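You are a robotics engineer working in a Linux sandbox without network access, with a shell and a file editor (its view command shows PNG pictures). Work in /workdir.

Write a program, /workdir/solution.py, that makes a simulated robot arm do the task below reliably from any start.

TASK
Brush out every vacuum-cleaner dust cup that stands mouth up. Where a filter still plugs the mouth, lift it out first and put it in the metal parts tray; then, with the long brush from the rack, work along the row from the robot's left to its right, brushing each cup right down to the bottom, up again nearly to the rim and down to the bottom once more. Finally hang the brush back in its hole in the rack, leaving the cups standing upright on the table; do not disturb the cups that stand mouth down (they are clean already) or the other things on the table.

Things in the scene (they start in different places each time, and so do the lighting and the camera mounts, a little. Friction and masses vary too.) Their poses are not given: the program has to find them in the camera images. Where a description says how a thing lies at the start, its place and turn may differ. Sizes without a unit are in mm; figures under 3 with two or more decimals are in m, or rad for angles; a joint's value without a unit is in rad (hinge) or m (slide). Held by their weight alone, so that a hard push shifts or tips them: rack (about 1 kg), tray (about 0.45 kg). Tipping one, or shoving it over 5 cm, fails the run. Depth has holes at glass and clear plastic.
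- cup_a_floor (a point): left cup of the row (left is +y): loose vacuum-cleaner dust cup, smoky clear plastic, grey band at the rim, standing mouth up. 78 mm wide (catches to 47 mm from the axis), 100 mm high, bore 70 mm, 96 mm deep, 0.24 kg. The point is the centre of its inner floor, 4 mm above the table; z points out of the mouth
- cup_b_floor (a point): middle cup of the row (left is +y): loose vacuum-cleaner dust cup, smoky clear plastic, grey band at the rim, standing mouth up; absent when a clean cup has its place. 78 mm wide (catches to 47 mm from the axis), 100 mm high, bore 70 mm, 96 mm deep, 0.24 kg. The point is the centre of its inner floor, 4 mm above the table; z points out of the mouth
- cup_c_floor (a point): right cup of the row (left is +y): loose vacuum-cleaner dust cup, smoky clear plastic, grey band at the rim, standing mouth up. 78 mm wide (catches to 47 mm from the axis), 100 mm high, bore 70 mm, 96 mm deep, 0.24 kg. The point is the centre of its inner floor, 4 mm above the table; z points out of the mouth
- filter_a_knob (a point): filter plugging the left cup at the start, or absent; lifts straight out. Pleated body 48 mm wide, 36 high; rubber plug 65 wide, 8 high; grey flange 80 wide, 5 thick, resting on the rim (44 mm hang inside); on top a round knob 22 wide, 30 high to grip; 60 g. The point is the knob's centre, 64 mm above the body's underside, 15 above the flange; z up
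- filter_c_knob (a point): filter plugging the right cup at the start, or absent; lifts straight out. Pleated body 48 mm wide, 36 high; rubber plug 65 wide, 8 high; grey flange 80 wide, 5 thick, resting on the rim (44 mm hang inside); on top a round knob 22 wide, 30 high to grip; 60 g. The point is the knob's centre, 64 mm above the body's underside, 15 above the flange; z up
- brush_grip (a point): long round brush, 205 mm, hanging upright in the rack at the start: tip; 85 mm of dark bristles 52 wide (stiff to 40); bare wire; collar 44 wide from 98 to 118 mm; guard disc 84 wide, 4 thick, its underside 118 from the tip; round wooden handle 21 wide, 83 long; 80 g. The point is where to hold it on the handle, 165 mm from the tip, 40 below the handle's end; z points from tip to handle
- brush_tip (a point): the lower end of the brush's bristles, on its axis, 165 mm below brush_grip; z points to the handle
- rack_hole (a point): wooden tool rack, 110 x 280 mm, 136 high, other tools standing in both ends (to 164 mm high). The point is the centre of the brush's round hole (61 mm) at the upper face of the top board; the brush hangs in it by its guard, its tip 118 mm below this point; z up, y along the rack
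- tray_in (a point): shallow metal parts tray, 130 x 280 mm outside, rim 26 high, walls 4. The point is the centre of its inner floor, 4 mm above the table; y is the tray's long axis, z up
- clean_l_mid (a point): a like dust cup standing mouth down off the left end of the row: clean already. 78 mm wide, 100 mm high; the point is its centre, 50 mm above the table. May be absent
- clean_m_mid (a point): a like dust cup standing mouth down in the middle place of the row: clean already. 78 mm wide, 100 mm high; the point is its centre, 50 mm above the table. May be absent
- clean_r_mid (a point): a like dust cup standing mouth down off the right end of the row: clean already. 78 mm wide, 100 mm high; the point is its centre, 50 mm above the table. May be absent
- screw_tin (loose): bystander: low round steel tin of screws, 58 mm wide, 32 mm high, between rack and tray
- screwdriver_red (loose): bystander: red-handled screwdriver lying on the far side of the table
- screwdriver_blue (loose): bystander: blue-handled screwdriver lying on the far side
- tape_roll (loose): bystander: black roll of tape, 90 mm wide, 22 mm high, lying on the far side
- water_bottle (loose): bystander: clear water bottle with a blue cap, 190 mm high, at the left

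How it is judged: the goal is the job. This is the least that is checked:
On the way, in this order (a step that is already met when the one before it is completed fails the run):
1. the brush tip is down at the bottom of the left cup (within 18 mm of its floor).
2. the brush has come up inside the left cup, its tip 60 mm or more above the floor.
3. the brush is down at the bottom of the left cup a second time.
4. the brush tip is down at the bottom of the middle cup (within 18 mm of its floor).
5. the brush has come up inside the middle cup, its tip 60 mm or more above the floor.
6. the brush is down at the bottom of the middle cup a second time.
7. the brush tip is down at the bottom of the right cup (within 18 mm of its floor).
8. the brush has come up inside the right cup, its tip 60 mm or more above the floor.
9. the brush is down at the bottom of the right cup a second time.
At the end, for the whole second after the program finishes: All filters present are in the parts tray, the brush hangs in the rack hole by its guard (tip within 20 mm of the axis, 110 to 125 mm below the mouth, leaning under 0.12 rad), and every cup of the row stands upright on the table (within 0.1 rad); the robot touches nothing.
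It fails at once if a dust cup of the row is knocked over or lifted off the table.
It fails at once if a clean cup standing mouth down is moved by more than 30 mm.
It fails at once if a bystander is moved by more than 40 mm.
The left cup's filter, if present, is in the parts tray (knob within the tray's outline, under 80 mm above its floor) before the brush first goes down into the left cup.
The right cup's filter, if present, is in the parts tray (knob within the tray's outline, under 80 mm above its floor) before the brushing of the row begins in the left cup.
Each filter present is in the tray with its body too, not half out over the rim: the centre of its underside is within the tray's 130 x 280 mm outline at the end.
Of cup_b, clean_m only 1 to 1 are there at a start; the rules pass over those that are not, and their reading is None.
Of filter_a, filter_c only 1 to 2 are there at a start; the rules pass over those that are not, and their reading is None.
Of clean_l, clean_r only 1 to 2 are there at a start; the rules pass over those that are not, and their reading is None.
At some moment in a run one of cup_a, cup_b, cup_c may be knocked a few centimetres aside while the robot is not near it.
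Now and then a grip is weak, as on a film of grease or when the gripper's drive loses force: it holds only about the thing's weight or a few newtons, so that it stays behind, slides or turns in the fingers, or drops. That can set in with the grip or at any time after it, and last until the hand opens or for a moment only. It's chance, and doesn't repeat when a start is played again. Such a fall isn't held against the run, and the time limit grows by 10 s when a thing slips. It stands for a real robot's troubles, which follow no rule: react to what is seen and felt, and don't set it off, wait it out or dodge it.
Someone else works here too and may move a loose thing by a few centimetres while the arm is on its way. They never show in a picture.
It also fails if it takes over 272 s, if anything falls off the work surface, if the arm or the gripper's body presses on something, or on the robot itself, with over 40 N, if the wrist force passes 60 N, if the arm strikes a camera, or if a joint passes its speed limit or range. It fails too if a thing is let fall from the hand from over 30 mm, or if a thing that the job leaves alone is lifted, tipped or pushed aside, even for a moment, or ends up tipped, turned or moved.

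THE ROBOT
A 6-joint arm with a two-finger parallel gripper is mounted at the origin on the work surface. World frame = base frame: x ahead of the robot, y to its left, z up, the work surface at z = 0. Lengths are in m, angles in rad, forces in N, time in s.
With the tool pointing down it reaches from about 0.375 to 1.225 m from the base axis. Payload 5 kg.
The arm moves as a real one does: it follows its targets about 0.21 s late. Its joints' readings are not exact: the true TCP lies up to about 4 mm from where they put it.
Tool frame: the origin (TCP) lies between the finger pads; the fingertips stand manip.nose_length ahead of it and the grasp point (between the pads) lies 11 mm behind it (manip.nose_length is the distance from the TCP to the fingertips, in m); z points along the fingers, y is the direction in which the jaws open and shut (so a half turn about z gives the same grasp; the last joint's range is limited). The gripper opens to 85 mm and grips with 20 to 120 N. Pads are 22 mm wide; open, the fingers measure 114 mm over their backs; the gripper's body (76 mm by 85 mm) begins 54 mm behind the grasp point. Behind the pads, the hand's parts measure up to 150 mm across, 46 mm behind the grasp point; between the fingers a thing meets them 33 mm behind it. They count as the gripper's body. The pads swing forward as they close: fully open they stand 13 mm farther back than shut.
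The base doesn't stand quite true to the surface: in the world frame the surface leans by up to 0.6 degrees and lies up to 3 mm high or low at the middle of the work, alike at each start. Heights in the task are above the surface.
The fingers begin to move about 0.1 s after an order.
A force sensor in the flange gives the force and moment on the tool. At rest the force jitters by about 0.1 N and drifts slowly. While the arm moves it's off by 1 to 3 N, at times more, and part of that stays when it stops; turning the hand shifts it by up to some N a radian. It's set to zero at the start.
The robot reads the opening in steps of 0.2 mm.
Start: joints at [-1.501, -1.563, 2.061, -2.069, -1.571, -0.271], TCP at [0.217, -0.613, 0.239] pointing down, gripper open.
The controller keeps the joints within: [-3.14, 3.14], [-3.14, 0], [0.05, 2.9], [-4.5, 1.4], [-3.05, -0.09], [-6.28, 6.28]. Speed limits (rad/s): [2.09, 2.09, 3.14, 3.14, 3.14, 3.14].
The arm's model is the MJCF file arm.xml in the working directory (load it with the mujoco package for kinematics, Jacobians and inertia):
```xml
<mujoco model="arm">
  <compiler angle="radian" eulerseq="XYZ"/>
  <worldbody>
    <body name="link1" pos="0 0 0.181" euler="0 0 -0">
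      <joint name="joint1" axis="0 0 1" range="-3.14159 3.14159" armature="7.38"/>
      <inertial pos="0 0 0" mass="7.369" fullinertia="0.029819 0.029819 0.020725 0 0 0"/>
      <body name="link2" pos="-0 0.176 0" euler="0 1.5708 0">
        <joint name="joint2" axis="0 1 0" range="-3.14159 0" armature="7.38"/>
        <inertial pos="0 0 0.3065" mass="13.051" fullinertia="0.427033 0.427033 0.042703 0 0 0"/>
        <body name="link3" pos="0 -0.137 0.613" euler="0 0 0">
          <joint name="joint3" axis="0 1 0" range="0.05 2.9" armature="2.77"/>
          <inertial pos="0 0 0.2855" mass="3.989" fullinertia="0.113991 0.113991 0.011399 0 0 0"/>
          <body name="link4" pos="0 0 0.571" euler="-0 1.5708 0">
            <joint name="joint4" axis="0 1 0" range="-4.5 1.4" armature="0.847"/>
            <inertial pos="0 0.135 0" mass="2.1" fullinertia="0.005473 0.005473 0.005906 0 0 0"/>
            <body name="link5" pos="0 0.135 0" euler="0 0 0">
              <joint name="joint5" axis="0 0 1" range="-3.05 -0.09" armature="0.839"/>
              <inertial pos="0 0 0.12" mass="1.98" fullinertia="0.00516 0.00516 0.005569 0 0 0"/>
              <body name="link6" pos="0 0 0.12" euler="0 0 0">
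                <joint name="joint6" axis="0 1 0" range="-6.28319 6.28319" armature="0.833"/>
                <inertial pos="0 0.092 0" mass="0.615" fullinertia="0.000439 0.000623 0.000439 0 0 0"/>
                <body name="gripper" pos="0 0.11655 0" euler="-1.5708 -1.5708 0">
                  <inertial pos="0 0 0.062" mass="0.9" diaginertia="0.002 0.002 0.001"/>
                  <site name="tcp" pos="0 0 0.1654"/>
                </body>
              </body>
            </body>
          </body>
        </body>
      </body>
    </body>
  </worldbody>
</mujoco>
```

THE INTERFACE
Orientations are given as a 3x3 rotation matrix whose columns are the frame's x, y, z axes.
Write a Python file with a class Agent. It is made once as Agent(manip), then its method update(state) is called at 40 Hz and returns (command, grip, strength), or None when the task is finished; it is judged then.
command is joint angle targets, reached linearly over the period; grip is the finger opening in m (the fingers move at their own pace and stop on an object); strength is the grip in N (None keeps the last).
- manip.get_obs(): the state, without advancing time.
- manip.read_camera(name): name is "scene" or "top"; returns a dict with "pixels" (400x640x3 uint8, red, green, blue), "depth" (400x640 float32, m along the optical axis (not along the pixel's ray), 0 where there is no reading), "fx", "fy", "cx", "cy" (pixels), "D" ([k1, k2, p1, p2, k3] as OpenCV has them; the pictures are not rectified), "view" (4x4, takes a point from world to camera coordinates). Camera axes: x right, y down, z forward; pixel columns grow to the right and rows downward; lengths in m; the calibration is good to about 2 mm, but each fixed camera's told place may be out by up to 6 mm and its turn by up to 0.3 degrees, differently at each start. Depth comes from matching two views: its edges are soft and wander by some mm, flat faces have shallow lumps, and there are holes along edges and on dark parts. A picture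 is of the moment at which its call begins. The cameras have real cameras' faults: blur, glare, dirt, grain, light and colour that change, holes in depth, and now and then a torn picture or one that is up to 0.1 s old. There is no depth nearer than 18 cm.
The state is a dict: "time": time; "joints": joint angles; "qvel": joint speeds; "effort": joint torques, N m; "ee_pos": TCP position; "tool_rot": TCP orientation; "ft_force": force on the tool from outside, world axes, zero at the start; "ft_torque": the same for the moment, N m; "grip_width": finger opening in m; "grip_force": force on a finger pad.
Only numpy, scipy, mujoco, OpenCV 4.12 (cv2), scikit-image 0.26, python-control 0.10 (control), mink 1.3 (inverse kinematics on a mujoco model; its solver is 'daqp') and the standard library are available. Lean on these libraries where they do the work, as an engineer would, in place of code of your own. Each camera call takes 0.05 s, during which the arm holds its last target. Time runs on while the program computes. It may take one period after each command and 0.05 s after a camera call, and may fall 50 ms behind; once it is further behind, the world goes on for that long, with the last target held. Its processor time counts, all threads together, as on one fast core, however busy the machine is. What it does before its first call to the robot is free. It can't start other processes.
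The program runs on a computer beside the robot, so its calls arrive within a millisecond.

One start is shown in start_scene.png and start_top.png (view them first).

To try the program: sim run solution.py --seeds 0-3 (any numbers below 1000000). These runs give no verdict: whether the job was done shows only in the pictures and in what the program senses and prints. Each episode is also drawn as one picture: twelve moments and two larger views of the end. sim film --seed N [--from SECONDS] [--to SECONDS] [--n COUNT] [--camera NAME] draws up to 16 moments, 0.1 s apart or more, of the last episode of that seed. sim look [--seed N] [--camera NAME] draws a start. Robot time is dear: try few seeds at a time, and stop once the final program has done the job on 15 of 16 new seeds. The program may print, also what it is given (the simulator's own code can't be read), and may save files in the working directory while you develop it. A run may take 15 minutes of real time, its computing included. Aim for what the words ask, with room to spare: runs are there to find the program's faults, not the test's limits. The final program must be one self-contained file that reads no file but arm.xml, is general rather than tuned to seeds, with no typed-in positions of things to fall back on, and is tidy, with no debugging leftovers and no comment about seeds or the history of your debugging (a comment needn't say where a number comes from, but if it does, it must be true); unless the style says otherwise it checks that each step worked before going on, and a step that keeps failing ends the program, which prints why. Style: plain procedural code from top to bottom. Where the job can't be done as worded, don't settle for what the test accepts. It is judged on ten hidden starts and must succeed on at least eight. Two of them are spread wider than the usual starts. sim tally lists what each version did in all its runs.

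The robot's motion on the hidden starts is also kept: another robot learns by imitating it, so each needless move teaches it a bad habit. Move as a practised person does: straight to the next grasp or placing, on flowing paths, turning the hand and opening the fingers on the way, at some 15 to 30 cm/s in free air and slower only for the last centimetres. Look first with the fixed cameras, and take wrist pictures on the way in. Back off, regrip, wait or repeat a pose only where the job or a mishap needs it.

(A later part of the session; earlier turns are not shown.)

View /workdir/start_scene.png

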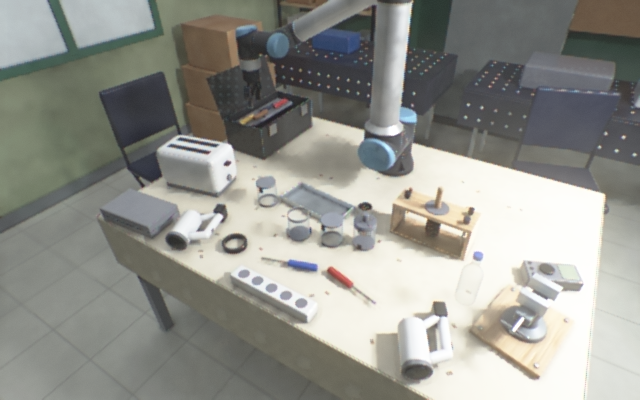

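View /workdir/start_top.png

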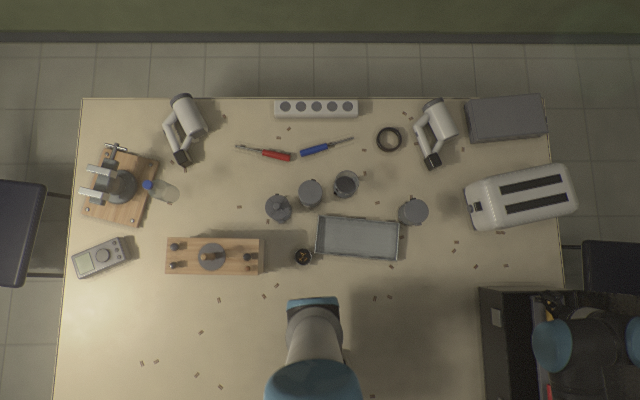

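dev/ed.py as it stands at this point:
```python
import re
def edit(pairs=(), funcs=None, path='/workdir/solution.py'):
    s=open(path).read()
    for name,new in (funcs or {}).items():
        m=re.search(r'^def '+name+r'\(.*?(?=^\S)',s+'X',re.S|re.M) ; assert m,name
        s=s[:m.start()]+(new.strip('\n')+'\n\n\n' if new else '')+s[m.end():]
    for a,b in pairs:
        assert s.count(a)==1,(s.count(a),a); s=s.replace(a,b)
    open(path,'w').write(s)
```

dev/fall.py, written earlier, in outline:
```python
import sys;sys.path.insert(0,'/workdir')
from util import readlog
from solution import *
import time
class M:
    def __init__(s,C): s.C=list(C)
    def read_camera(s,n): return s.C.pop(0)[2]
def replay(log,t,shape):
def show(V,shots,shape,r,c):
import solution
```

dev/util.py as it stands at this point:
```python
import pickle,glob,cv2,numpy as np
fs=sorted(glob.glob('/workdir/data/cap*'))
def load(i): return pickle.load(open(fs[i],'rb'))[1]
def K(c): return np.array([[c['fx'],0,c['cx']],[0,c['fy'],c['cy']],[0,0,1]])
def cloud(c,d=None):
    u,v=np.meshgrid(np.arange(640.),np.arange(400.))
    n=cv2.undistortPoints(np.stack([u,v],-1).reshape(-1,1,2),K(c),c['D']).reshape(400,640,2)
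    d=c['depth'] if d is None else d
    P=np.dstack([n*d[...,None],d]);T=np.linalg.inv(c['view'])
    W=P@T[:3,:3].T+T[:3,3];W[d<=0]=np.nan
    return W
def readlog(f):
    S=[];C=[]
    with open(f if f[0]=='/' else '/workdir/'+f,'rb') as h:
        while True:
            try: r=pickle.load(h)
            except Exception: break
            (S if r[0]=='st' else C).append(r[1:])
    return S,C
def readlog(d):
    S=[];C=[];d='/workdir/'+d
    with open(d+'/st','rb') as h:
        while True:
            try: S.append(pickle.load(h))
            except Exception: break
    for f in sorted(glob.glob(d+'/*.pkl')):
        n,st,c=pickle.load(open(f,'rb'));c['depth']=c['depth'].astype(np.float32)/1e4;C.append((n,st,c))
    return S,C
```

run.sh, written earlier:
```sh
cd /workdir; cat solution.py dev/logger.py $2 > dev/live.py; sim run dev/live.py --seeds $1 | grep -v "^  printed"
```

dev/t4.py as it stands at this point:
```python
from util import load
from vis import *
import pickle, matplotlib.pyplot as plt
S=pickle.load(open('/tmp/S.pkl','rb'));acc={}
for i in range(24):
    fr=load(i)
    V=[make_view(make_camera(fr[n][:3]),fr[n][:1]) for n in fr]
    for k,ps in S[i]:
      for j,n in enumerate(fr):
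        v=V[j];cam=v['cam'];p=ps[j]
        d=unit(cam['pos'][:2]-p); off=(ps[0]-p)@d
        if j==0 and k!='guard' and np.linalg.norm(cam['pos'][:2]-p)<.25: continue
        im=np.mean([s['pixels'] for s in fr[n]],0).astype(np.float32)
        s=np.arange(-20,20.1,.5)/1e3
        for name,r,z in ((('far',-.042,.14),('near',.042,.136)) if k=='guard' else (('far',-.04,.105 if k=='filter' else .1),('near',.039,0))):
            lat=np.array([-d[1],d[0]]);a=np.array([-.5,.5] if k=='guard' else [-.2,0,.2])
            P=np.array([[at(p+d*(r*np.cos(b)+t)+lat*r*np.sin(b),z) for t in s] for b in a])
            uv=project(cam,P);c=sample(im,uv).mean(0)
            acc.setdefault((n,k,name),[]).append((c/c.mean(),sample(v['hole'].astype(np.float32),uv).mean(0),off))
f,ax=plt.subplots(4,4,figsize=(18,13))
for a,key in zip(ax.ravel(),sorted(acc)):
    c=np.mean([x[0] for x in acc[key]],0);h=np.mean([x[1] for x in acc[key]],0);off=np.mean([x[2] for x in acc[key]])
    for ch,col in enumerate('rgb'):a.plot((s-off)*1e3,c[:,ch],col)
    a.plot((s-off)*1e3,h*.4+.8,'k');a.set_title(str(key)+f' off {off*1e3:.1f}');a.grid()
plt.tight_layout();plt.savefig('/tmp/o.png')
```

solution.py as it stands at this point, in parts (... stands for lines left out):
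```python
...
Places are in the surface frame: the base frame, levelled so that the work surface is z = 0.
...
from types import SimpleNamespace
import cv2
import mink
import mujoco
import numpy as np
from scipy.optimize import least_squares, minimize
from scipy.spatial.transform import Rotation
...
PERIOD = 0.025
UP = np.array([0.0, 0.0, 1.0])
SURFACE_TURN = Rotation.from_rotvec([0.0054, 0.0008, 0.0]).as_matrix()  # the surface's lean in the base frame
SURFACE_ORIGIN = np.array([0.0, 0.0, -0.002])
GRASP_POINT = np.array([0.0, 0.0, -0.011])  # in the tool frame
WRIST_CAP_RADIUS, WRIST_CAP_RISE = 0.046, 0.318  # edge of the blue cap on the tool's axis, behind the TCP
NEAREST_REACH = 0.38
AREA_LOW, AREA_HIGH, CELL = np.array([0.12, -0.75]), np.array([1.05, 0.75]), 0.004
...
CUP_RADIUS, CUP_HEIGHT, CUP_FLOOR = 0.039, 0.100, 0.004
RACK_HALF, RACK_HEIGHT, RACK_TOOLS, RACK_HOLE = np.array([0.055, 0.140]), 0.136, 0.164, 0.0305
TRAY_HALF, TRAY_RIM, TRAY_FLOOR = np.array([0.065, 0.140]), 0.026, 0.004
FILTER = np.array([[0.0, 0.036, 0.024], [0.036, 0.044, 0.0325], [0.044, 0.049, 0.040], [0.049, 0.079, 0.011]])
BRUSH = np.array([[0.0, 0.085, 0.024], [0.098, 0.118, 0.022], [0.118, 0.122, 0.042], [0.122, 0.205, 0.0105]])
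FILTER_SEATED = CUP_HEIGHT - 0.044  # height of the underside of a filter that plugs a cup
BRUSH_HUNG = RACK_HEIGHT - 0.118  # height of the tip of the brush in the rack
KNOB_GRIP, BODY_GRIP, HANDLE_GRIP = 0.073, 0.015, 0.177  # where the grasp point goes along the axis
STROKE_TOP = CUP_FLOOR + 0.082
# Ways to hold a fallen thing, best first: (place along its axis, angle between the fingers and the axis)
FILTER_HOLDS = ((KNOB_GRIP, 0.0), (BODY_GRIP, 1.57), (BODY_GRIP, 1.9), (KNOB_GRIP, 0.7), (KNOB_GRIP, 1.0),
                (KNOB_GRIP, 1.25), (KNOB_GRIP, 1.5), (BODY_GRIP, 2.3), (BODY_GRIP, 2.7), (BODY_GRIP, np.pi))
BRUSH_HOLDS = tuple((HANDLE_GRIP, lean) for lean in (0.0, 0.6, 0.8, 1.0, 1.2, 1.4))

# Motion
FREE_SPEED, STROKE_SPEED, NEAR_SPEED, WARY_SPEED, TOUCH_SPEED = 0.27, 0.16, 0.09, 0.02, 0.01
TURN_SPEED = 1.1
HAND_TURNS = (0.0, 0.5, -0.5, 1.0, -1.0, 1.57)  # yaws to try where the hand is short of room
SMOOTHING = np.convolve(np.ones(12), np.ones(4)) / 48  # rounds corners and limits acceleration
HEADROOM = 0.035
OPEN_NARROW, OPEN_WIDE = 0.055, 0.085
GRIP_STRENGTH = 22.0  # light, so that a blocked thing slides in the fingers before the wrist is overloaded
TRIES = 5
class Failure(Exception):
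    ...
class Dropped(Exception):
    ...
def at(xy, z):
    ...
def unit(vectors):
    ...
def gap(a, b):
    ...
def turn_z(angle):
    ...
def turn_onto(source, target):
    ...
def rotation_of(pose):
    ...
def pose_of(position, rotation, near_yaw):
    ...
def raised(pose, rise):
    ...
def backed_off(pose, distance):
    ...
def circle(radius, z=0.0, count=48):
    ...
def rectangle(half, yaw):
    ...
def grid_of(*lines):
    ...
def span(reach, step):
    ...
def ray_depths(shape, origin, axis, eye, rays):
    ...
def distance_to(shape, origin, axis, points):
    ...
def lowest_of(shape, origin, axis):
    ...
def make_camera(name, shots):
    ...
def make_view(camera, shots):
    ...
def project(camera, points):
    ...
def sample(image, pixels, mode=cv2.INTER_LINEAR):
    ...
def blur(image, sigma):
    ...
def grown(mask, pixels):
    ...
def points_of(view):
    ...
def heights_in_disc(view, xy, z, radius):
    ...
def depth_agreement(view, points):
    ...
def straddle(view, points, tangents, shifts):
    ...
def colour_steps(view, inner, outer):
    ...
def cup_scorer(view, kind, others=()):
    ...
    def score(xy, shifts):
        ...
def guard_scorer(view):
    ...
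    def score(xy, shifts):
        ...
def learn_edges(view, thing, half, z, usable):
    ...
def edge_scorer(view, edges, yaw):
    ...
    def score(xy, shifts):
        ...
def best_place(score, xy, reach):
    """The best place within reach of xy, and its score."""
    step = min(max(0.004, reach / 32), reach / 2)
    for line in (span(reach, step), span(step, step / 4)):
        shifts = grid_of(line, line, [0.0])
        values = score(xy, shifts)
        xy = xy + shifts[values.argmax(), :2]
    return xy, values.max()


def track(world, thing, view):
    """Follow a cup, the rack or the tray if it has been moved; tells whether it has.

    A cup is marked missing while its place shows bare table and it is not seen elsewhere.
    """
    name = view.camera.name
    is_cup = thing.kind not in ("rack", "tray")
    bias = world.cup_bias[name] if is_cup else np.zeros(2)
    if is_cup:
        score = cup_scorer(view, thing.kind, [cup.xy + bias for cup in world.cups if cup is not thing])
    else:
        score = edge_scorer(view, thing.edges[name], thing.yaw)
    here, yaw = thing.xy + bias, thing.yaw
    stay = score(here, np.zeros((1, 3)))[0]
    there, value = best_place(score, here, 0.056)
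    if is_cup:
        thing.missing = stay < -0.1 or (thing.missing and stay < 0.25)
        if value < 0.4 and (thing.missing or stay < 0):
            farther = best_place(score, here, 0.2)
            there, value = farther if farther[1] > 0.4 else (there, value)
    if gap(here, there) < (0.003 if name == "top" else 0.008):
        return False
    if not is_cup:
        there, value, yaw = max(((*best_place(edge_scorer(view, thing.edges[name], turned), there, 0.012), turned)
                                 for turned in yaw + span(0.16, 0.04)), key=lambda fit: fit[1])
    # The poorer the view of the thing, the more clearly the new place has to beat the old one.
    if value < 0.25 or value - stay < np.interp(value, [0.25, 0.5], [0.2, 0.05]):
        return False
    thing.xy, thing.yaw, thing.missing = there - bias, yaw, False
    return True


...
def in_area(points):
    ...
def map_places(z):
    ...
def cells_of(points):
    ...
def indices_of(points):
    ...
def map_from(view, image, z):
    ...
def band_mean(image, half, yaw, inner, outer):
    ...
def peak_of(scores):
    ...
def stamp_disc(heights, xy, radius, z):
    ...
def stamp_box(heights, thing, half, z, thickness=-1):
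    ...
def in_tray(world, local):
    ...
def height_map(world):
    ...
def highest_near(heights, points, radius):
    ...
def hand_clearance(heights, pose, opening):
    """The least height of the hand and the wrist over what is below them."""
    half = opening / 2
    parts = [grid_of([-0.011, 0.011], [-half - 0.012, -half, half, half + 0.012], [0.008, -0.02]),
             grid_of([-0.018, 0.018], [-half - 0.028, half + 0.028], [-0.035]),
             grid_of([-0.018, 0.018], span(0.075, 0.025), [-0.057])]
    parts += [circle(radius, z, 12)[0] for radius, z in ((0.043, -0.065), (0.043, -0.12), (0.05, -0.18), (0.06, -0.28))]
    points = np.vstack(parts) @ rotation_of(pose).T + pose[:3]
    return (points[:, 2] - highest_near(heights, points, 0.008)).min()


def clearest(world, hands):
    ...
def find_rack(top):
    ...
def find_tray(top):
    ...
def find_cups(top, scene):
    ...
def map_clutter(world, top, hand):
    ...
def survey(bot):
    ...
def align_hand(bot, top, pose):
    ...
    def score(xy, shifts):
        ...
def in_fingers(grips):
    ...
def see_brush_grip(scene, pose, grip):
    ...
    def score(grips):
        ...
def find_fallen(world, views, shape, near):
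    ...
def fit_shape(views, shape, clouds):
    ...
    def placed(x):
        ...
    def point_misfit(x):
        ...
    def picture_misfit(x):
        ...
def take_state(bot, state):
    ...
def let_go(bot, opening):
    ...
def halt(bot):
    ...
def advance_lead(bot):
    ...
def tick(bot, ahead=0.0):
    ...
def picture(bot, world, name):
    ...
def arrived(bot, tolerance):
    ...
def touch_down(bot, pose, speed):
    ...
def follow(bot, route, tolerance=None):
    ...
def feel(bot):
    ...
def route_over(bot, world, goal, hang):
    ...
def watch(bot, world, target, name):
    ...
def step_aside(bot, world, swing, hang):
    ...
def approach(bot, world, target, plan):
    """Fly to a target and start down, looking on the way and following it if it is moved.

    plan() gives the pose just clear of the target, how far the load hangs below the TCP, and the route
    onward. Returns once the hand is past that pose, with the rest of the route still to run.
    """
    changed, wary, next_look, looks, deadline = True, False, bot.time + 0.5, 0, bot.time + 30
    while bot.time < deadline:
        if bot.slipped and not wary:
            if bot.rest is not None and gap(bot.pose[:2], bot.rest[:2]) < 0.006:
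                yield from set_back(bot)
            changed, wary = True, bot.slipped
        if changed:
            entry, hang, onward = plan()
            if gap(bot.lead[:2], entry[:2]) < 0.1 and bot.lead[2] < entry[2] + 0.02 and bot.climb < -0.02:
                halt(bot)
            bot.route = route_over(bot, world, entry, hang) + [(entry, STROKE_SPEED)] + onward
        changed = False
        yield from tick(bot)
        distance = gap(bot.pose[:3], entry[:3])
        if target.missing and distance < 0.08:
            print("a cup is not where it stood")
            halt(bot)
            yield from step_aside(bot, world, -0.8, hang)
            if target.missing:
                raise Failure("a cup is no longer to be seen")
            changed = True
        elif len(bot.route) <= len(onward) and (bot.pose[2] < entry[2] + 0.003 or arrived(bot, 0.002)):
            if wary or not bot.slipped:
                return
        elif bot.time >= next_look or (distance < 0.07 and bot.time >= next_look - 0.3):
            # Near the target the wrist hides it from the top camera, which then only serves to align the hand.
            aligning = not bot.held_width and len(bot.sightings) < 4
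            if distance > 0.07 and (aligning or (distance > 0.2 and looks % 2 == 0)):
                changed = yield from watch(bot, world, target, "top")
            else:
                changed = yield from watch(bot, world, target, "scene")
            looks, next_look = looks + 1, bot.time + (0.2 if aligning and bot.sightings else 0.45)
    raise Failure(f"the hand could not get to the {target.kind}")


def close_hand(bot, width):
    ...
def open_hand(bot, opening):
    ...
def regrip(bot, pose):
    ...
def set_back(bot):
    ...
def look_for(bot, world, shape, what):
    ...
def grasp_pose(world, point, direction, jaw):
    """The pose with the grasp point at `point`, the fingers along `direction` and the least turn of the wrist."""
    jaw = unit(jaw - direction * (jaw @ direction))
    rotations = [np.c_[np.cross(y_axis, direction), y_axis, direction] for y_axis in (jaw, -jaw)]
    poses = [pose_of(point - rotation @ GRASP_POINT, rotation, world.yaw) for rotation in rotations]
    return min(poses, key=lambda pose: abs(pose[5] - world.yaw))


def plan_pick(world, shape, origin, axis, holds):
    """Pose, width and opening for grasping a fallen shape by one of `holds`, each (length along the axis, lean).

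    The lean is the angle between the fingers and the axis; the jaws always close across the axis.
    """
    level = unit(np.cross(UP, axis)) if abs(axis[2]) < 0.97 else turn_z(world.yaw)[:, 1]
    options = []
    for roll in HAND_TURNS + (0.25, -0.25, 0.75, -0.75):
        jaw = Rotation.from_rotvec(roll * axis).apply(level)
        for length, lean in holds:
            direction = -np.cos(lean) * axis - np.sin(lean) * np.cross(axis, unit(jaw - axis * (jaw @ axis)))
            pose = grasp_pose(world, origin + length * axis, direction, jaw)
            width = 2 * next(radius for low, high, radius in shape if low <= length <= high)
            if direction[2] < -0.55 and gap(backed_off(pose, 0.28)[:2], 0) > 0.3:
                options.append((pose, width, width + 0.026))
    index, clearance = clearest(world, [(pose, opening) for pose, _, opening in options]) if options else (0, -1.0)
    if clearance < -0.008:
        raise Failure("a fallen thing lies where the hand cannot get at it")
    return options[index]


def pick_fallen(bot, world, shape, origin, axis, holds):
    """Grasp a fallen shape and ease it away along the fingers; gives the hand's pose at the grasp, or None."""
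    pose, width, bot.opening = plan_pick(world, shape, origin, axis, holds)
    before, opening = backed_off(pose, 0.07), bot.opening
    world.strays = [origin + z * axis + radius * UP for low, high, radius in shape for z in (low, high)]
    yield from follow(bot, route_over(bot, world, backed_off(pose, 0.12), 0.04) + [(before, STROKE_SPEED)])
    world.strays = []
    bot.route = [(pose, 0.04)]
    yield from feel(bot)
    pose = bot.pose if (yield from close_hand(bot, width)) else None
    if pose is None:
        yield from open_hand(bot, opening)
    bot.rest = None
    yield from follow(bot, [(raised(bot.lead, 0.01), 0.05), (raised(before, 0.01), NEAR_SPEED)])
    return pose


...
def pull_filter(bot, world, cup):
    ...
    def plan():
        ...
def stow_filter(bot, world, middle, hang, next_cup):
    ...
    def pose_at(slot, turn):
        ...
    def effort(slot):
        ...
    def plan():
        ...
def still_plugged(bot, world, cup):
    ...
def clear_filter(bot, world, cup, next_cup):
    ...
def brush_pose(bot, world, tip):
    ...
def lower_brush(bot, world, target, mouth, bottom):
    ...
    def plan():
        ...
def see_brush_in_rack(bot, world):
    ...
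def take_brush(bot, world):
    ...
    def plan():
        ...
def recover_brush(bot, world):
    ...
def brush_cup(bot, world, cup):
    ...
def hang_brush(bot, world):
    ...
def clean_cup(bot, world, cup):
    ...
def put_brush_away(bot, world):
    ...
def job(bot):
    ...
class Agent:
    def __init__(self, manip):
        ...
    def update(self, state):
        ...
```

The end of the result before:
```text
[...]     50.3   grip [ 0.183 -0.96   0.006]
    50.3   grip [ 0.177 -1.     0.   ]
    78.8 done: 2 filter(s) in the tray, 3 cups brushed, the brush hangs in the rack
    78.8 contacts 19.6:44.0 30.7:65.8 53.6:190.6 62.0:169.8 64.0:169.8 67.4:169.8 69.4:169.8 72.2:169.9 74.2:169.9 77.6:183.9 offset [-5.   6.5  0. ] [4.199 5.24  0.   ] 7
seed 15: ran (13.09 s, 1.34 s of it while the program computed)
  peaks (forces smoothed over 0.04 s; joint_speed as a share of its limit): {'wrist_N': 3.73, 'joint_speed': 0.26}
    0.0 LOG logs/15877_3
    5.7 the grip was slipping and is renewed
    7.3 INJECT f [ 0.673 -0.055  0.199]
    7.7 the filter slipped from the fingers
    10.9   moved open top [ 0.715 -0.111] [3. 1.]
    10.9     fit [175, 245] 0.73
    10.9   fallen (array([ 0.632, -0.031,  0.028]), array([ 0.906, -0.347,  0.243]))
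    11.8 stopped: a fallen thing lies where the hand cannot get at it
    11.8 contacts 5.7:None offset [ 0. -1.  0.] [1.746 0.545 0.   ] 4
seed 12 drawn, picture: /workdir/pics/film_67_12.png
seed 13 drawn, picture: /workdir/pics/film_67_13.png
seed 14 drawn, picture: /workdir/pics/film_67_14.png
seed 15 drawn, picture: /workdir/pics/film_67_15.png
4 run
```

```bash
cd /workdir/dev; python - <<'E'
from ed import edit
edit(funcs={'plan_pick':'''
def plan_pick(world, origin, axis, holds):
    """Pose, width and opening for grasping a fallen thing by one of its holds, from any side that has room."""
    level = unit(np.cross(UP, axis)) if abs(axis[2]) < 0.97 else unit(np.cross(axis, turn_z(world.yaw)[:, 0]))
    options = []
    for roll in HAND_TURNS + (0.25, -0.25, 0.75, -0.75):
        across = Rotation.from_rotvec(roll * axis).apply(level)
        outward = np.cross(axis, across)
        for along, out, lean, width in holds:
            direction = -np.cos(lean) * axis - np.sin(lean) * outward
            pose = grasp_pose(world, origin + along * axis + out * outward, direction, axis if out else across)
            if direction[2] < -0.55 and gap(backed_off(pose, 0.28)[:2], 0) > 0.3:
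                options.append((pose, width, width + 0.026))
    index, clearance = clearest(world, [(pose, opening) for pose, _, opening in options]) if options else (0, -1.0)
    if clearance < -0.008:
        raise Failure("a fallen thing lies where the hand cannot get at it")
    return options[index]
'''},pairs=[('plan_pick(world, shape, origin, axis, holds)\n    before','plan_pick(world, origin, axis, holds)\n    before'),
('''    jaw = unit(jaw - direction * (jaw @ direction))
''',''),
('''# Ways to hold a fallen thing, best first: (place along its axis, angle between the fingers and the axis)
FILTER_HOLDS = ((KNOB_GRIP, 0.0), (BODY_GRIP, 1.57), (BODY_GRIP, 1.9), (KNOB_GRIP, 0.7), (KNOB_GRIP, 1.0),
                (KNOB_GRIP, 1.25), (KNOB_GRIP, 1.5), (BODY_GRIP, 2.3), (BODY_GRIP, 2.7), (BODY_GRIP, np.pi))
BRUSH_HOLDS = tuple((HANDLE_GRIP, lean) for lean in (0.0, 0.6, 0.8, 1.0, 1.2, 1.4))
''','''# Ways to hold a fallen thing, best first: (grasp point along its axis and out from it, angle between the fingers
# and the axis, width held). The jaws close across the axis, or along it where they pinch the filter's flange.
FILTER_HOLDS = ([(KNOB_GRIP, 0.0, 0.0, 0.022), (BODY_GRIP, 0.0, np.pi / 2, 0.048), (0.0425, 0.044, np.pi / 2, 0.013)]
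                + [(KNOB_GRIP, 0.0, lean, 0.022) for lean in (0.7, 1.0, 1.25, 1.5)]
                + [(BODY_GRIP, 0.0, lean, 0.048) for lean in (1.9, 2.3, 2.7, np.pi)])
BRUSH_HOLDS = [(HANDLE_GRIP, 0.0, lean, 0.021) for lean in (0.0, 0.6, 0.8, 1.0, 1.2, 1.4)]
'''),
('span(0.075, 0.025), [-0.057])]','np.linspace(-1, 1, 7) * (0.064 + 0.26 * half), [-0.057])]'),
('reach / 32','reach / 40'),('best_place(score, here, 0.2)','best_place(score, here, 0.24)'),
])
E
python - <<'E'
from fall import *
for a in "15497_308,9.5,f,.56,-.02 15497_901,12,f,.58,-.05 15877_3,11.5,f,.63,-.03".split():
        log,t,k,x,y=a.split(',');shape=FILTER;near=np.array([float(x),float(y),.06])
        w,V,*shots=replay('logs/'+log,float(t),shape)
        r=find_fallen(w,V,shape,near)
        try:
            p=plan_pick(w,*r,FILTER_HOLDS);print(p,hand_clearance(height_map(w),p[0],p[2]))
        except Failure as e: print(e)
for log in ('15877_879','15877_684','15877_3','15877_41'):
    S,C=readlog('logs/'+log);cam=make_camera('top',[c[2] for c in C[:3]]);T=np.array([s[0]['time'] for s in S]);P=np.array([s[0]['ee_pos'] for s in S]);Vv=np.gradient(P,T,axis=0)
    for n,st,c in C[6:]:
        if n!='top':continue
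        b=SimpleNamespace(sightings=[],offset=np.zeros(3));p=pose_of(SURFACE_TURN.T@(st['ee_pos']-SURFACE_ORIGIN),SURFACE_TURN.T@st['tool_rot'],-1)
        align_hand(b,make_view(cam,[c]),p);v=Vv[abs(T-st['time']).argmin()]
        if b.sightings and np.linalg.norm(v)>.02: print(log,'%.1f'%st['time'],p[:3],v.round(2),(b.sightings[0][:2]*1e3).round(1))
S,C=readlog('logs/15877_3');print([(round(s[0]['time'],2),round(s[0]['grip_force'],1)) for s in S if 4.3<s[0]['time']<5.8])
E
```

```text
    [363, 201] (np.float64(0.7498366636770049), array([ 0.558, -0.015,  0.025]), array([ 0.374, -0.876,  0.305]))
(array([ 0.58 , -0.074,  0.038,  0.423,  0.544, -1.461]), 0.022, 0.048) 0.010963119311054054
    [246, 220] (np.float64(0.8262247890233994), array([ 0.574, -0.043,  0.025]), array([ 0.887, -0.345,  0.308]))
a fallen thing lies where the hand cannot get at it
    [175, 245] (np.float64(0.7345739006996155), array([ 0.632, -0.031,  0.03 ]), array([ 0.908, -0.352,  0.227]))
a fallen thing lies where the hand cannot get at it
15877_879 1.6 [ 0.266 -0.555  0.24 ] [ 0.17  0.2  -0.02] [-5.  5.]
15877_879 1.9 [ 0.318 -0.495  0.234] [ 0.18  0.21 -0.02] [-1.  8.]
15877_879 2.2 [ 0.37  -0.434  0.229] [ 0.18  0.21 -0.02] [-15.  -8.]
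15877_879 2.5 [ 0.428 -0.369  0.222] [ 0.19  0.2  -0.02] [-3.  8.]
15877_879 5.6 [ 0.639 -0.131  0.155] [0.   0.   0.14] [-4.  6.]
15877_879 9.4 [ 0.413 -0.372  0.32 ] [-0.01 -0.03  0.  ] [-3.  5.]
15877_879 9.4 [ 0.413 -0.373  0.32 ] [-0.01 -0.03  0.  ] [-3.  5.]
15877_879 9.5 [ 0.413 -0.374  0.32 ] [-0.01 -0.03  0.  ] [-3.  5.]
15877_879 24.1 [ 0.528 -0.167  0.32 ] [ 0.01 -0.03  0.  ] [-3.  9.]
15877_879 24.2 [ 0.529 -0.168  0.32 ] [ 0.01 -0.03  0.  ] [-3.  8.]
15877_879 24.2 [ 0.529 -0.168  0.32 ] [ 0.01 -0.03  0.  ] [-3.  7.]
15877_879 25.6 [ 0.537 -0.111  0.3  ] [ 0.03  0.24 -0.08] [-4.  6.]
15877_879 31.4 [0.394 0.252 0.094] [ 0.   -0.01  0.14] [-5.  5.]
15877_879 32.5 [0.425 0.028 0.202] [ 0.03 -0.26  0.08] [-5.  7.]
15877_879 35.4 [ 0.458 -0.219  0.21 ] [ 0.   -0.    0.14] [-4.  7.]
15877_879 36.6 [ 0.481 -0.138  0.363] [0.07 0.25 0.02] [-4.  7.]
15877_879 39.6 [ 0.412 -0.375  0.32 ] [-0.01 -0.03 -0.  ] [-3.  5.]
15877_879 39.6 [ 0.411 -0.376  0.32 ] [-0.01 -0.03 -0.  ] [-3.  5.]
15877_879 39.7 [ 0.411 -0.377  0.32 ] [-0.01 -0.03 -0.  ] [-3.  5.]
15877_879 58.2 [ 0.458 -0.219  0.21 ] [ 0.   -0.    0.14] [-4.  7.]
15877_879 59.3 [ 0.481 -0.138  0.363] [0.07 0.25 0.02] [-3.  7.]
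15877_879 64.6 [0.582 0.236 0.198] [ 0.   -0.    0.14] [-3.  6.]
15877_879 74.8 [ 0.611 -0.101  0.198] [ 0.   -0.    0.14] [-4.  6.]
15877_684 1.6 [ 0.264 -0.554  0.236] [ 0.16  0.2  -0.03] [-10.   3.]
15877_684 1.9 [ 0.314 -0.493  0.226] [ 0.17  0.22 -0.03] [-6.  5.]
15877_684 2.3 [ 0.369 -0.426  0.215] [ 0.18  0.21 -0.03] [-6.  5.]
15877_684 2.6 [ 0.421 -0.365  0.205] [ 0.19  0.2  -0.03] [-6.  4.]
15877_684 5.3 [ 0.562 -0.199  0.155] [0.   0.   0.14] [-6.  2.]
15877_684 8.8 [ 0.429 -0.354  0.32 ] [-0.   -0.03  0.  ] [-6.  2.]
15877_684 8.8 [ 0.429 -0.355  0.32 ] [-0.   -0.03  0.  ] [-6.  1.]
15877_684 8.9 [ 0.429 -0.355  0.32 ] [-0.   -0.03  0.  ] [-7.  1.]
15877_684 22.2 [ 0.541 -0.126  0.32 ] [ 0.01 -0.03  0.  ] [-4.  1.]
15877_684 22.2 [ 0.541 -0.127  0.32 ] [ 0.01 -0.03  0.  ] [-5.  1.]
15877_684 22.3 [ 0.542 -0.128  0.32 ] [ 0.01 -0.03  0.  ] [-5.  1.]
15877_684 23.6 [ 0.572 -0.081  0.294] [ 0.12  0.19 -0.11] [-6.  1.]
15877_684 26.5 [0.701 0.129 0.155] [-0.   -0.    0.14] [-5. -1.]
15877_684 29.7 [0.369 0.318 0.094] [ 0.   -0.01  0.14] [-5.  0.]
15877_684 30.8 [0.396 0.097 0.21 ] [ 0.03 -0.25  0.1 ] [-6.  0.]
15877_684 33.6 [ 0.419 -0.107  0.21 ] [ 0.   -0.    0.14] [-6.  3.]
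15877_684 34.7 [ 0.483 -0.054  0.363] [0.2  0.17 0.01] [-6.  2.]
15877_684 38.6 [ 0.467 -0.303  0.32 ] [-0.01 -0.03 -0.  ] [-7.  1.]
15877_684 38.7 [ 0.466 -0.304  0.32 ] [-0.01 -0.03 -0.  ] [-7.  1.]
15877_684 38.7 [ 0.466 -0.305  0.32 ] [-0.01 -0.03 -0.  ] [-6.  2.]
15877_684 56.0 [0.718 0.05  0.199] [ 0.   -0.    0.14] [-6. -1.]
15877_684 61.4 [ 0.56  -0.201  0.199] [ 0.   -0.    0.14] [-6.  2.]
15877_3 1.6 [ 0.27  -0.559  0.248] [0.19 0.18 0.01] [-2. -1.]
15877_3 1.9 [ 0.326 -0.503  0.252] [0.2  0.2  0.01] [-1. -2.]
15877_3 2.3 [ 0.388 -0.44   0.256] [0.2  0.2  0.01] [ 2. -1.]
15877_3 2.6 [ 0.446 -0.382  0.26 ] [0.2  0.2  0.02] [ 1. -1.]
15877_3 7.3 [ 0.669 -0.049  0.2  ] [-0.16  0.21  0.02] [ 3. -1.]
15877_3 10.9 [ 0.47  -0.283  0.32 ] [-0.01 -0.03  0.  ] [ 2. -1.]
15877_3 10.9 [ 0.47  -0.284  0.32 ] [-0.01 -0.03  0.  ] [ 2. -1.]
15877_3 11.0 [ 0.47  -0.284  0.32 ] [-0.01 -0.03  0.  ] [ 2. -1.]
15877_41 1.6 [ 0.271 -0.56   0.237] [ 0.19  0.18 -0.03] [-3.  1.]
15877_41 1.9 [ 0.327 -0.505  0.228] [ 0.2   0.19 -0.03] [-1.  4.]
15877_41 2.2 [ 0.385 -0.45   0.22 ] [ 0.2   0.19 -0.03] [-1.  3.]
15877_41 2.5 [ 0.449 -0.391  0.21 ] [ 0.2   0.19 -0.03] [-1.  3.]
15877_41 9.6 [ 0.302 -0.462  0.32 ] [-0.02 -0.02  0.  ] [-4.  0.]
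15877_41 9.7 [ 0.301 -0.463  0.32 ] [-0.02 -0.02  0.  ] [-3.  1.]
15877_41 9.7 [ 0.301 -0.464  0.32 ] [-0.02 -0.02  0.  ] [-3. -1.]
15877_41 23.3 [ 0.245 -0.467  0.31 ] [ 0.16  0.19 -0.04] [-5.  0.]
15877_41 24.4 [ 0.432 -0.244  0.263] [ 0.17  0.21 -0.04] [-2.  3.]
15877_41 28.0 [0.715 0.096 0.155] [-0.   -0.    0.15] [0. 2.]
15877_41 31.2 [ 0.506 -0.126  0.094] [0.   0.01 0.14] [-2.  3.]
15877_41 40.3 [ 0.454 -0.316  0.32 ] [-0.02 -0.03  0.  ] [-2.  1.]
15877_41 40.4 [ 0.453 -0.317  0.32 ] [-0.02 -0.03  0.  ] [-2.  1.]
15877_41 40.4 [ 0.452 -0.318  0.32 ] [-0.02 -0.03  0.  ] [-2.  1.]
15877_41 53.1 [0.715 0.096 0.2  ] [ 0.   -0.    0.14] [0. 2.]
15877_41 62.8 [ 0.66  -0.186  0.199] [ 0.   -0.    0.14] [-1.  2.]
15877_41 64.0 [ 0.632 -0.06   0.345] [-0.06  0.25  0.09] [0. 1.]
[(4.32, 0.0), (4.34, 0.0), (4.37, 0.0), (4.39, 0.0), (4.42, 0.0), (4.44, 0.0), (4.47, 0.0), (4.49, 0.0), (4.52, 0.0), (4.54, 0.0), (4.57, 0.0), (4.59, 0.0), (4.62, 0.0), (4.64, 0.0), (4.67, 0.0), (4.69, 0.0), (4.72, 0.0), (4.74, 0.0), (4.77, 0.0), (4.79, 0.0), (4.82, 0.0), (4.84, 0.0), (4.87, 0.0), (4.89, 0.0), (4.92, 0.0), (4.94, 0.0), (4.97, 0.0), (4.99, 0.0), (5.02, 0.0), (5.04, 0.0), (5.07, 0.0), (5.09, 0.0), (5.12, 0.0), (5.14, 0.8), (5.17, 24.7), (5.19, 24.8), (5.22, 24.8), (5.24, 24.8), (5.27, 24.8), (5.29, 24.8), (5.32, 24.8), (5.34, 24.7), (5.37, 24.7), (5.39, 24.7), (5.42, 22.4), (5.44, 15.2), (5.47, 13.2), (5.49, 13.0), (5.52, 12.7), (5.54, 12.5), (5.57, 12.5), (5.59, 12.5), (5.62, 12.5), (5.64, 12.5), (5.67, 12.5), (5.69, 12.5), (5.72, 12.5), (5.74, 12.5), (5.77, 12.5), (5.79, 12.5)]
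```

```bash
cd /workdir/dev; python - <<'E'
from fall import *
rows=[]
for a in "15497_901,12,f,.58,-.05 15877_3,11.5,f,.63,-.03".split():
        log,t,k,x,y=a.split(',');shape=FILTER;near=np.array([float(x),float(y),.06])
        w,V,*shots=replay('logs/'+log,float(t),shape)
        origin,axis=r=find_fallen(w,V,shape,near);H=height_map(w);rows.append(show(V,shots,shape,r,near))
        level=unit(np.cross(UP,axis))
        for along,out,lean,width in FILTER_HOLDS[1:7]+[(.0425,.044,l,.013) for l in (1.4,1.25,1.1)]:
            o=[]
            for roll in (-.75,-.5,-.25,0,.25,.5,.75):
                across=Rotation.from_rotvec(roll*axis).apply(level);outward=np.cross(axis,across);d=-np.cos(lean)*axis-np.sin(lean)*outward
                pose=grasp_pose(w,origin+along*axis+out*outward,d,np.cross(across,d) if out else across);o.append(round(float(hand_clearance(H,pose,width+.026))*1e3))
            print(along,out,round(lean,2),o)
cv2.imwrite('/tmp/o.png',np.vstack(rows))
E
```

View /tmp/o.png

```text
    [246, 220] (np.float64(0.8262247890233994), array([ 0.574, -0.043,  0.025]), array([ 0.887, -0.345,  0.308]))
0.015 0.0 1.57 [-127, -131, -144, -129, -141, -125, -137]
0.0425 0.044 1.57 [-25, -82, -74, -85, -89, -96, -109]
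0.073 0.0 0.7 [-76, -61, -56, -51, -59, -89, -93]
0.073 0.0 1.0 [-92, -58, -41, -74, -82, -88, -92]
0.073 0.0 1.25 [-90, -80, -65, -72, -79, -86, -90]
0.073 0.0 1.5 [-87, -83, -73, -68, -76, -83, -87]
0.0425 0.044 1.4 [-80, -78, -78, -80, -84, -91, -102]
0.0425 0.044 1.25 [-28, -74, -73, -75, -107, -87, -105]
0.0425 0.044 1.1 [-23, -70, -70, -98, -102, -108, -116]
    [175, 245] (np.float64(0.7345739006996155), array([ 0.632, -0.031,  0.03 ]), array([ 0.908, -0.352,  0.227]))
0.015 0.0 1.57 [-107, -103, -96, -90, -109, -130, -151]
0.0425 0.044 1.57 [-57, -52, -47, -43, -47, -59, -88]
0.073 0.0 0.7 [-54, -62, -69, -75, -84, -90, -94]
0.073 0.0 1.0 [-85, -61, -69, -75, -83, -89, -93]
0.073 0.0 1.25 [-84, -60, -67, -74, -82, -88, -92]
0.073 0.0 1.5 [-81, -61, -68, -74, -82, -89, -93]
0.0425 0.044 1.4 [-54, -47, -42, -39, -42, -47, -78]
0.0425 0.044 1.25 [-52, -44, -38, -35, -37, -51, -87]
0.0425 0.044 1.1 [-47, -41, -35, -32, -33, -43, -82]
```

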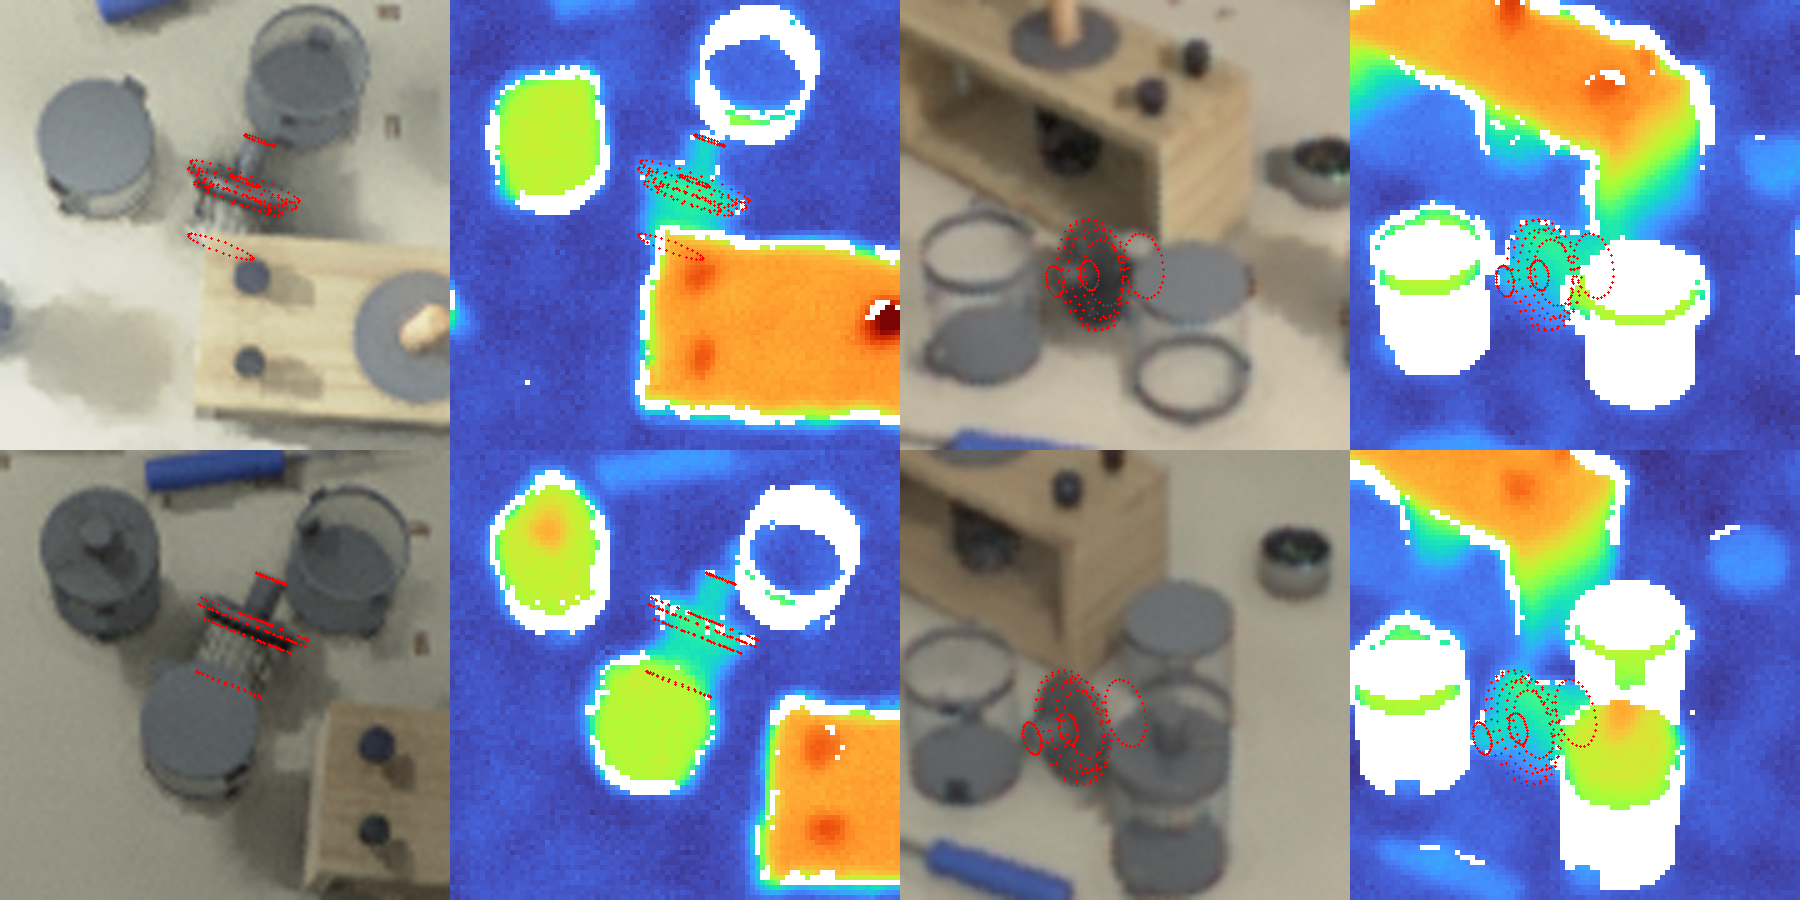

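```bash
cd /workdir/dev; python - <<'E'
import sys;sys.path.insert(0,'/workdir')
from util import load,fs
from solution import *
class M:
    def __init__(s,fr): s.fr={k:list(v) for k,v in fr.items()}
    def read_camera(s,n): return s.fr[n].pop(0)
rng=np.random.default_rng(0);R=[];B=[]
def ok(w,o,a,h):
    try: plan_pick(w,o,a,h);return 1
    except Failure: return 0
for i in range(0,48,2):
    w=survey(SimpleNamespace(manip=M(load(i)),pose=np.r_[.217,-.613,.24,0,0,0]));P=[c for c in w.cups if c.kind=='plugged']
    for k in range(14):
        c=P[k%len(P)];t=rng.uniform(0,1);xy=c.xy*(1-t)+w.tray.xy*t+rng.normal(0,.03,2);a=turn_z(rng.uniform(0,7))@[.95,0,.31];o=at(xy,.024)
        H=height_map(w)
        if max(highest_near(H,(o+z*a)[None],r)[0] for z,r in((.015,.02),(.045,.03),(.07,.01)))>.02 or (abs((xy-w.tray.xy))<TRAY_HALF).all():continue
        R.append([ok(w,o,a,[h for h in FILTER_HOLDS if not h[1]]),ok(w,o,a,FILTER_HOLDS)])
    row=[c.xy for c in w.cups if c.kind!='clean'];path=[w.rack.xy]+row+[w.rack.xy];w.brush_in_rack=False
    for c in w.cups:c.kind='open' if c.kind=='plugged' else c.kind
    for k in range(14):
        j=rng.integers(len(path)-1);t=rng.uniform();xy=path[j]*(1-t)+path[j+1]*t+rng.normal(0,.05,2);a=turn_z(rng.uniform(0,7))@[.987,0,.16];o=at(xy,.021)
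        if max(highest_near(height_map(w),(o+z*a)[None],r)[0] for z,r in((.02,.02),(.06,.02),(.12,.03),(.16,.01),(.2,.01)))>.03:continue
        B.append(ok(w,o,a,BRUSH_HOLDS))
print(len(R),np.mean(R,0),len(B),np.mean(B))
E
```

```text
70 [0.84285714 0.97142857] 71 0.9154929577464789
```

```bash
cd /workdir/dev; python - <<'E'
from ed import edit
edit(pairs=[('''        elif bot.time >= next_look or (distance < 0.07 and bot.time >= next_look - 0.3):''','''        elif distance < 0.42 and bot.time >= next_look - (0.3 if distance < 0.07 else 0.0):''')])
E
cp inj.py inj2.py; cat >> inj2.py <<'E'
KINDS='f'; FILTER_HOLDS.insert(0, FILTER_HOLDS[2]); _I['delay']['f']=1.2
_pp=plan_pick
def plan_pick(*a):
    r=_pp(*a);print('  pick',r);return r
E
bash run.sh 12-14 dev/inj2.py
```

```text
seed 12: ran (17.26 s, 1.06 s of it while the program computed)
  peaks (forces smoothed over 0.04 s; joint_speed as a share of its limit): {'wrist_N': 2.59, 'joint_speed': 0.35}; upsets: ['cup_a knocked at 15.1 s']
    0.0 LOG logs/16139_886
    5.8 INJECT f [ 0.533 -0.147  0.219]
    6.3 the filter slipped from the fingers
    8.9   moved open top [ 0.556 -0.194] [-1. -3.]
    8.9   fallen None
    11.0   fallen None
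    15.5   moved plugged top [0.544 0.101] [150.  32.]
    15.5   moved open top [0.705 0.058] [ 7. -4.]
    15.5   fallen None
    16.0 stopped: the filter was lost and is not to be seen
    16.0 contacts offset [-7.   3.5  0. ] [1.386 0.65  0.   ] 4
seed 13: ran (44.08 s, 1.4 s of it while the program computed)
  peaks (forces smoothed over 0.04 s; joint_speed as a share of its limit): {'wrist_N': 20.39, 'joint_speed': 0.26}; upsets: ['cup_b was moved 32 mm at 3.4 s']
    0.0 LOG logs/16139_286
    3.5   moved open scene [ 0.656 -0.061] [-17. -27.]
    6.1 INJECT f [ 0.606 -0.162  0.195]
    6.6 the filter slipped from the fingers
    10.0     fit [392, 261] 0.77
    10.0   fallen (array([ 0.508, -0.092,  0.071]), array([-0.592, -0.283, -0.754]))
    42.7 done: 2 filter(s) in the tray, 3 cups brushed, the brush hangs in the rack
    42.7 contacts 18.4:65.9 25.6:170.1 27.6:170.2 30.8:170.0 32.8:170.2 35.5:170.1 37.5:170.2 41.5:183.9 offset [-2.   2.5  0. ] [0.559 0.471 0.   ] 6
seed 14: ran (54.51 s, 1.96 s of it while the program computed)
  peaks (forces smoothed over 0.04 s; joint_speed as a share of its limit): {'wrist_N': 22.23, 'joint_speed': 0.32}; upsets: ['cup_c knocked at 47.6 s']
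    0.0 LOG logs/16139_116
    6.2 INJECT f [ 0.598 -0.08   0.196]
    6.7 the filter slipped from the fingers
    9.5     fit [417, 312] 0.82
    9.5   fallen (array([0.497, 0.059, 0.028]), array([-0.794, -0.542,  0.274]))
    10.4   pick (array([ 0.471,  0.041,  0.071, -0.156,  0.229, -0.972]), 0.013, 0.039)
    21.0     fit [445, 284] 0.74
    21.0   fallen (array([0.422, 0.176, 0.027]), array([-0.752, -0.525,  0.399]))
    37.1   grip [0.189 0.03  0.004]
    50.4   moved open scene [ 0.635 -0.124] [-11.  12.]
    53.2 done: 2 filter(s) in the tray, 3 cups brushed, the brush hangs in the rack
    53.2 contacts 17.5:74.8 27.7:65.8 36.3:169.9 38.4:169.8 41.7:169.9 43.7:169.8 46.6:170.0 48.6:170.3 52.0:184.5 offset [-3.   7.5  0. ] [1.462 1.993 0.   ] 6
seed 12 drawn, picture: /workdir/pics/film_70_12.png
seed 13 drawn, picture: /workdir/pics/film_70_13.png
seed 14 drawn, picture: /workdir/pics/film_70_14.png
3 run
```

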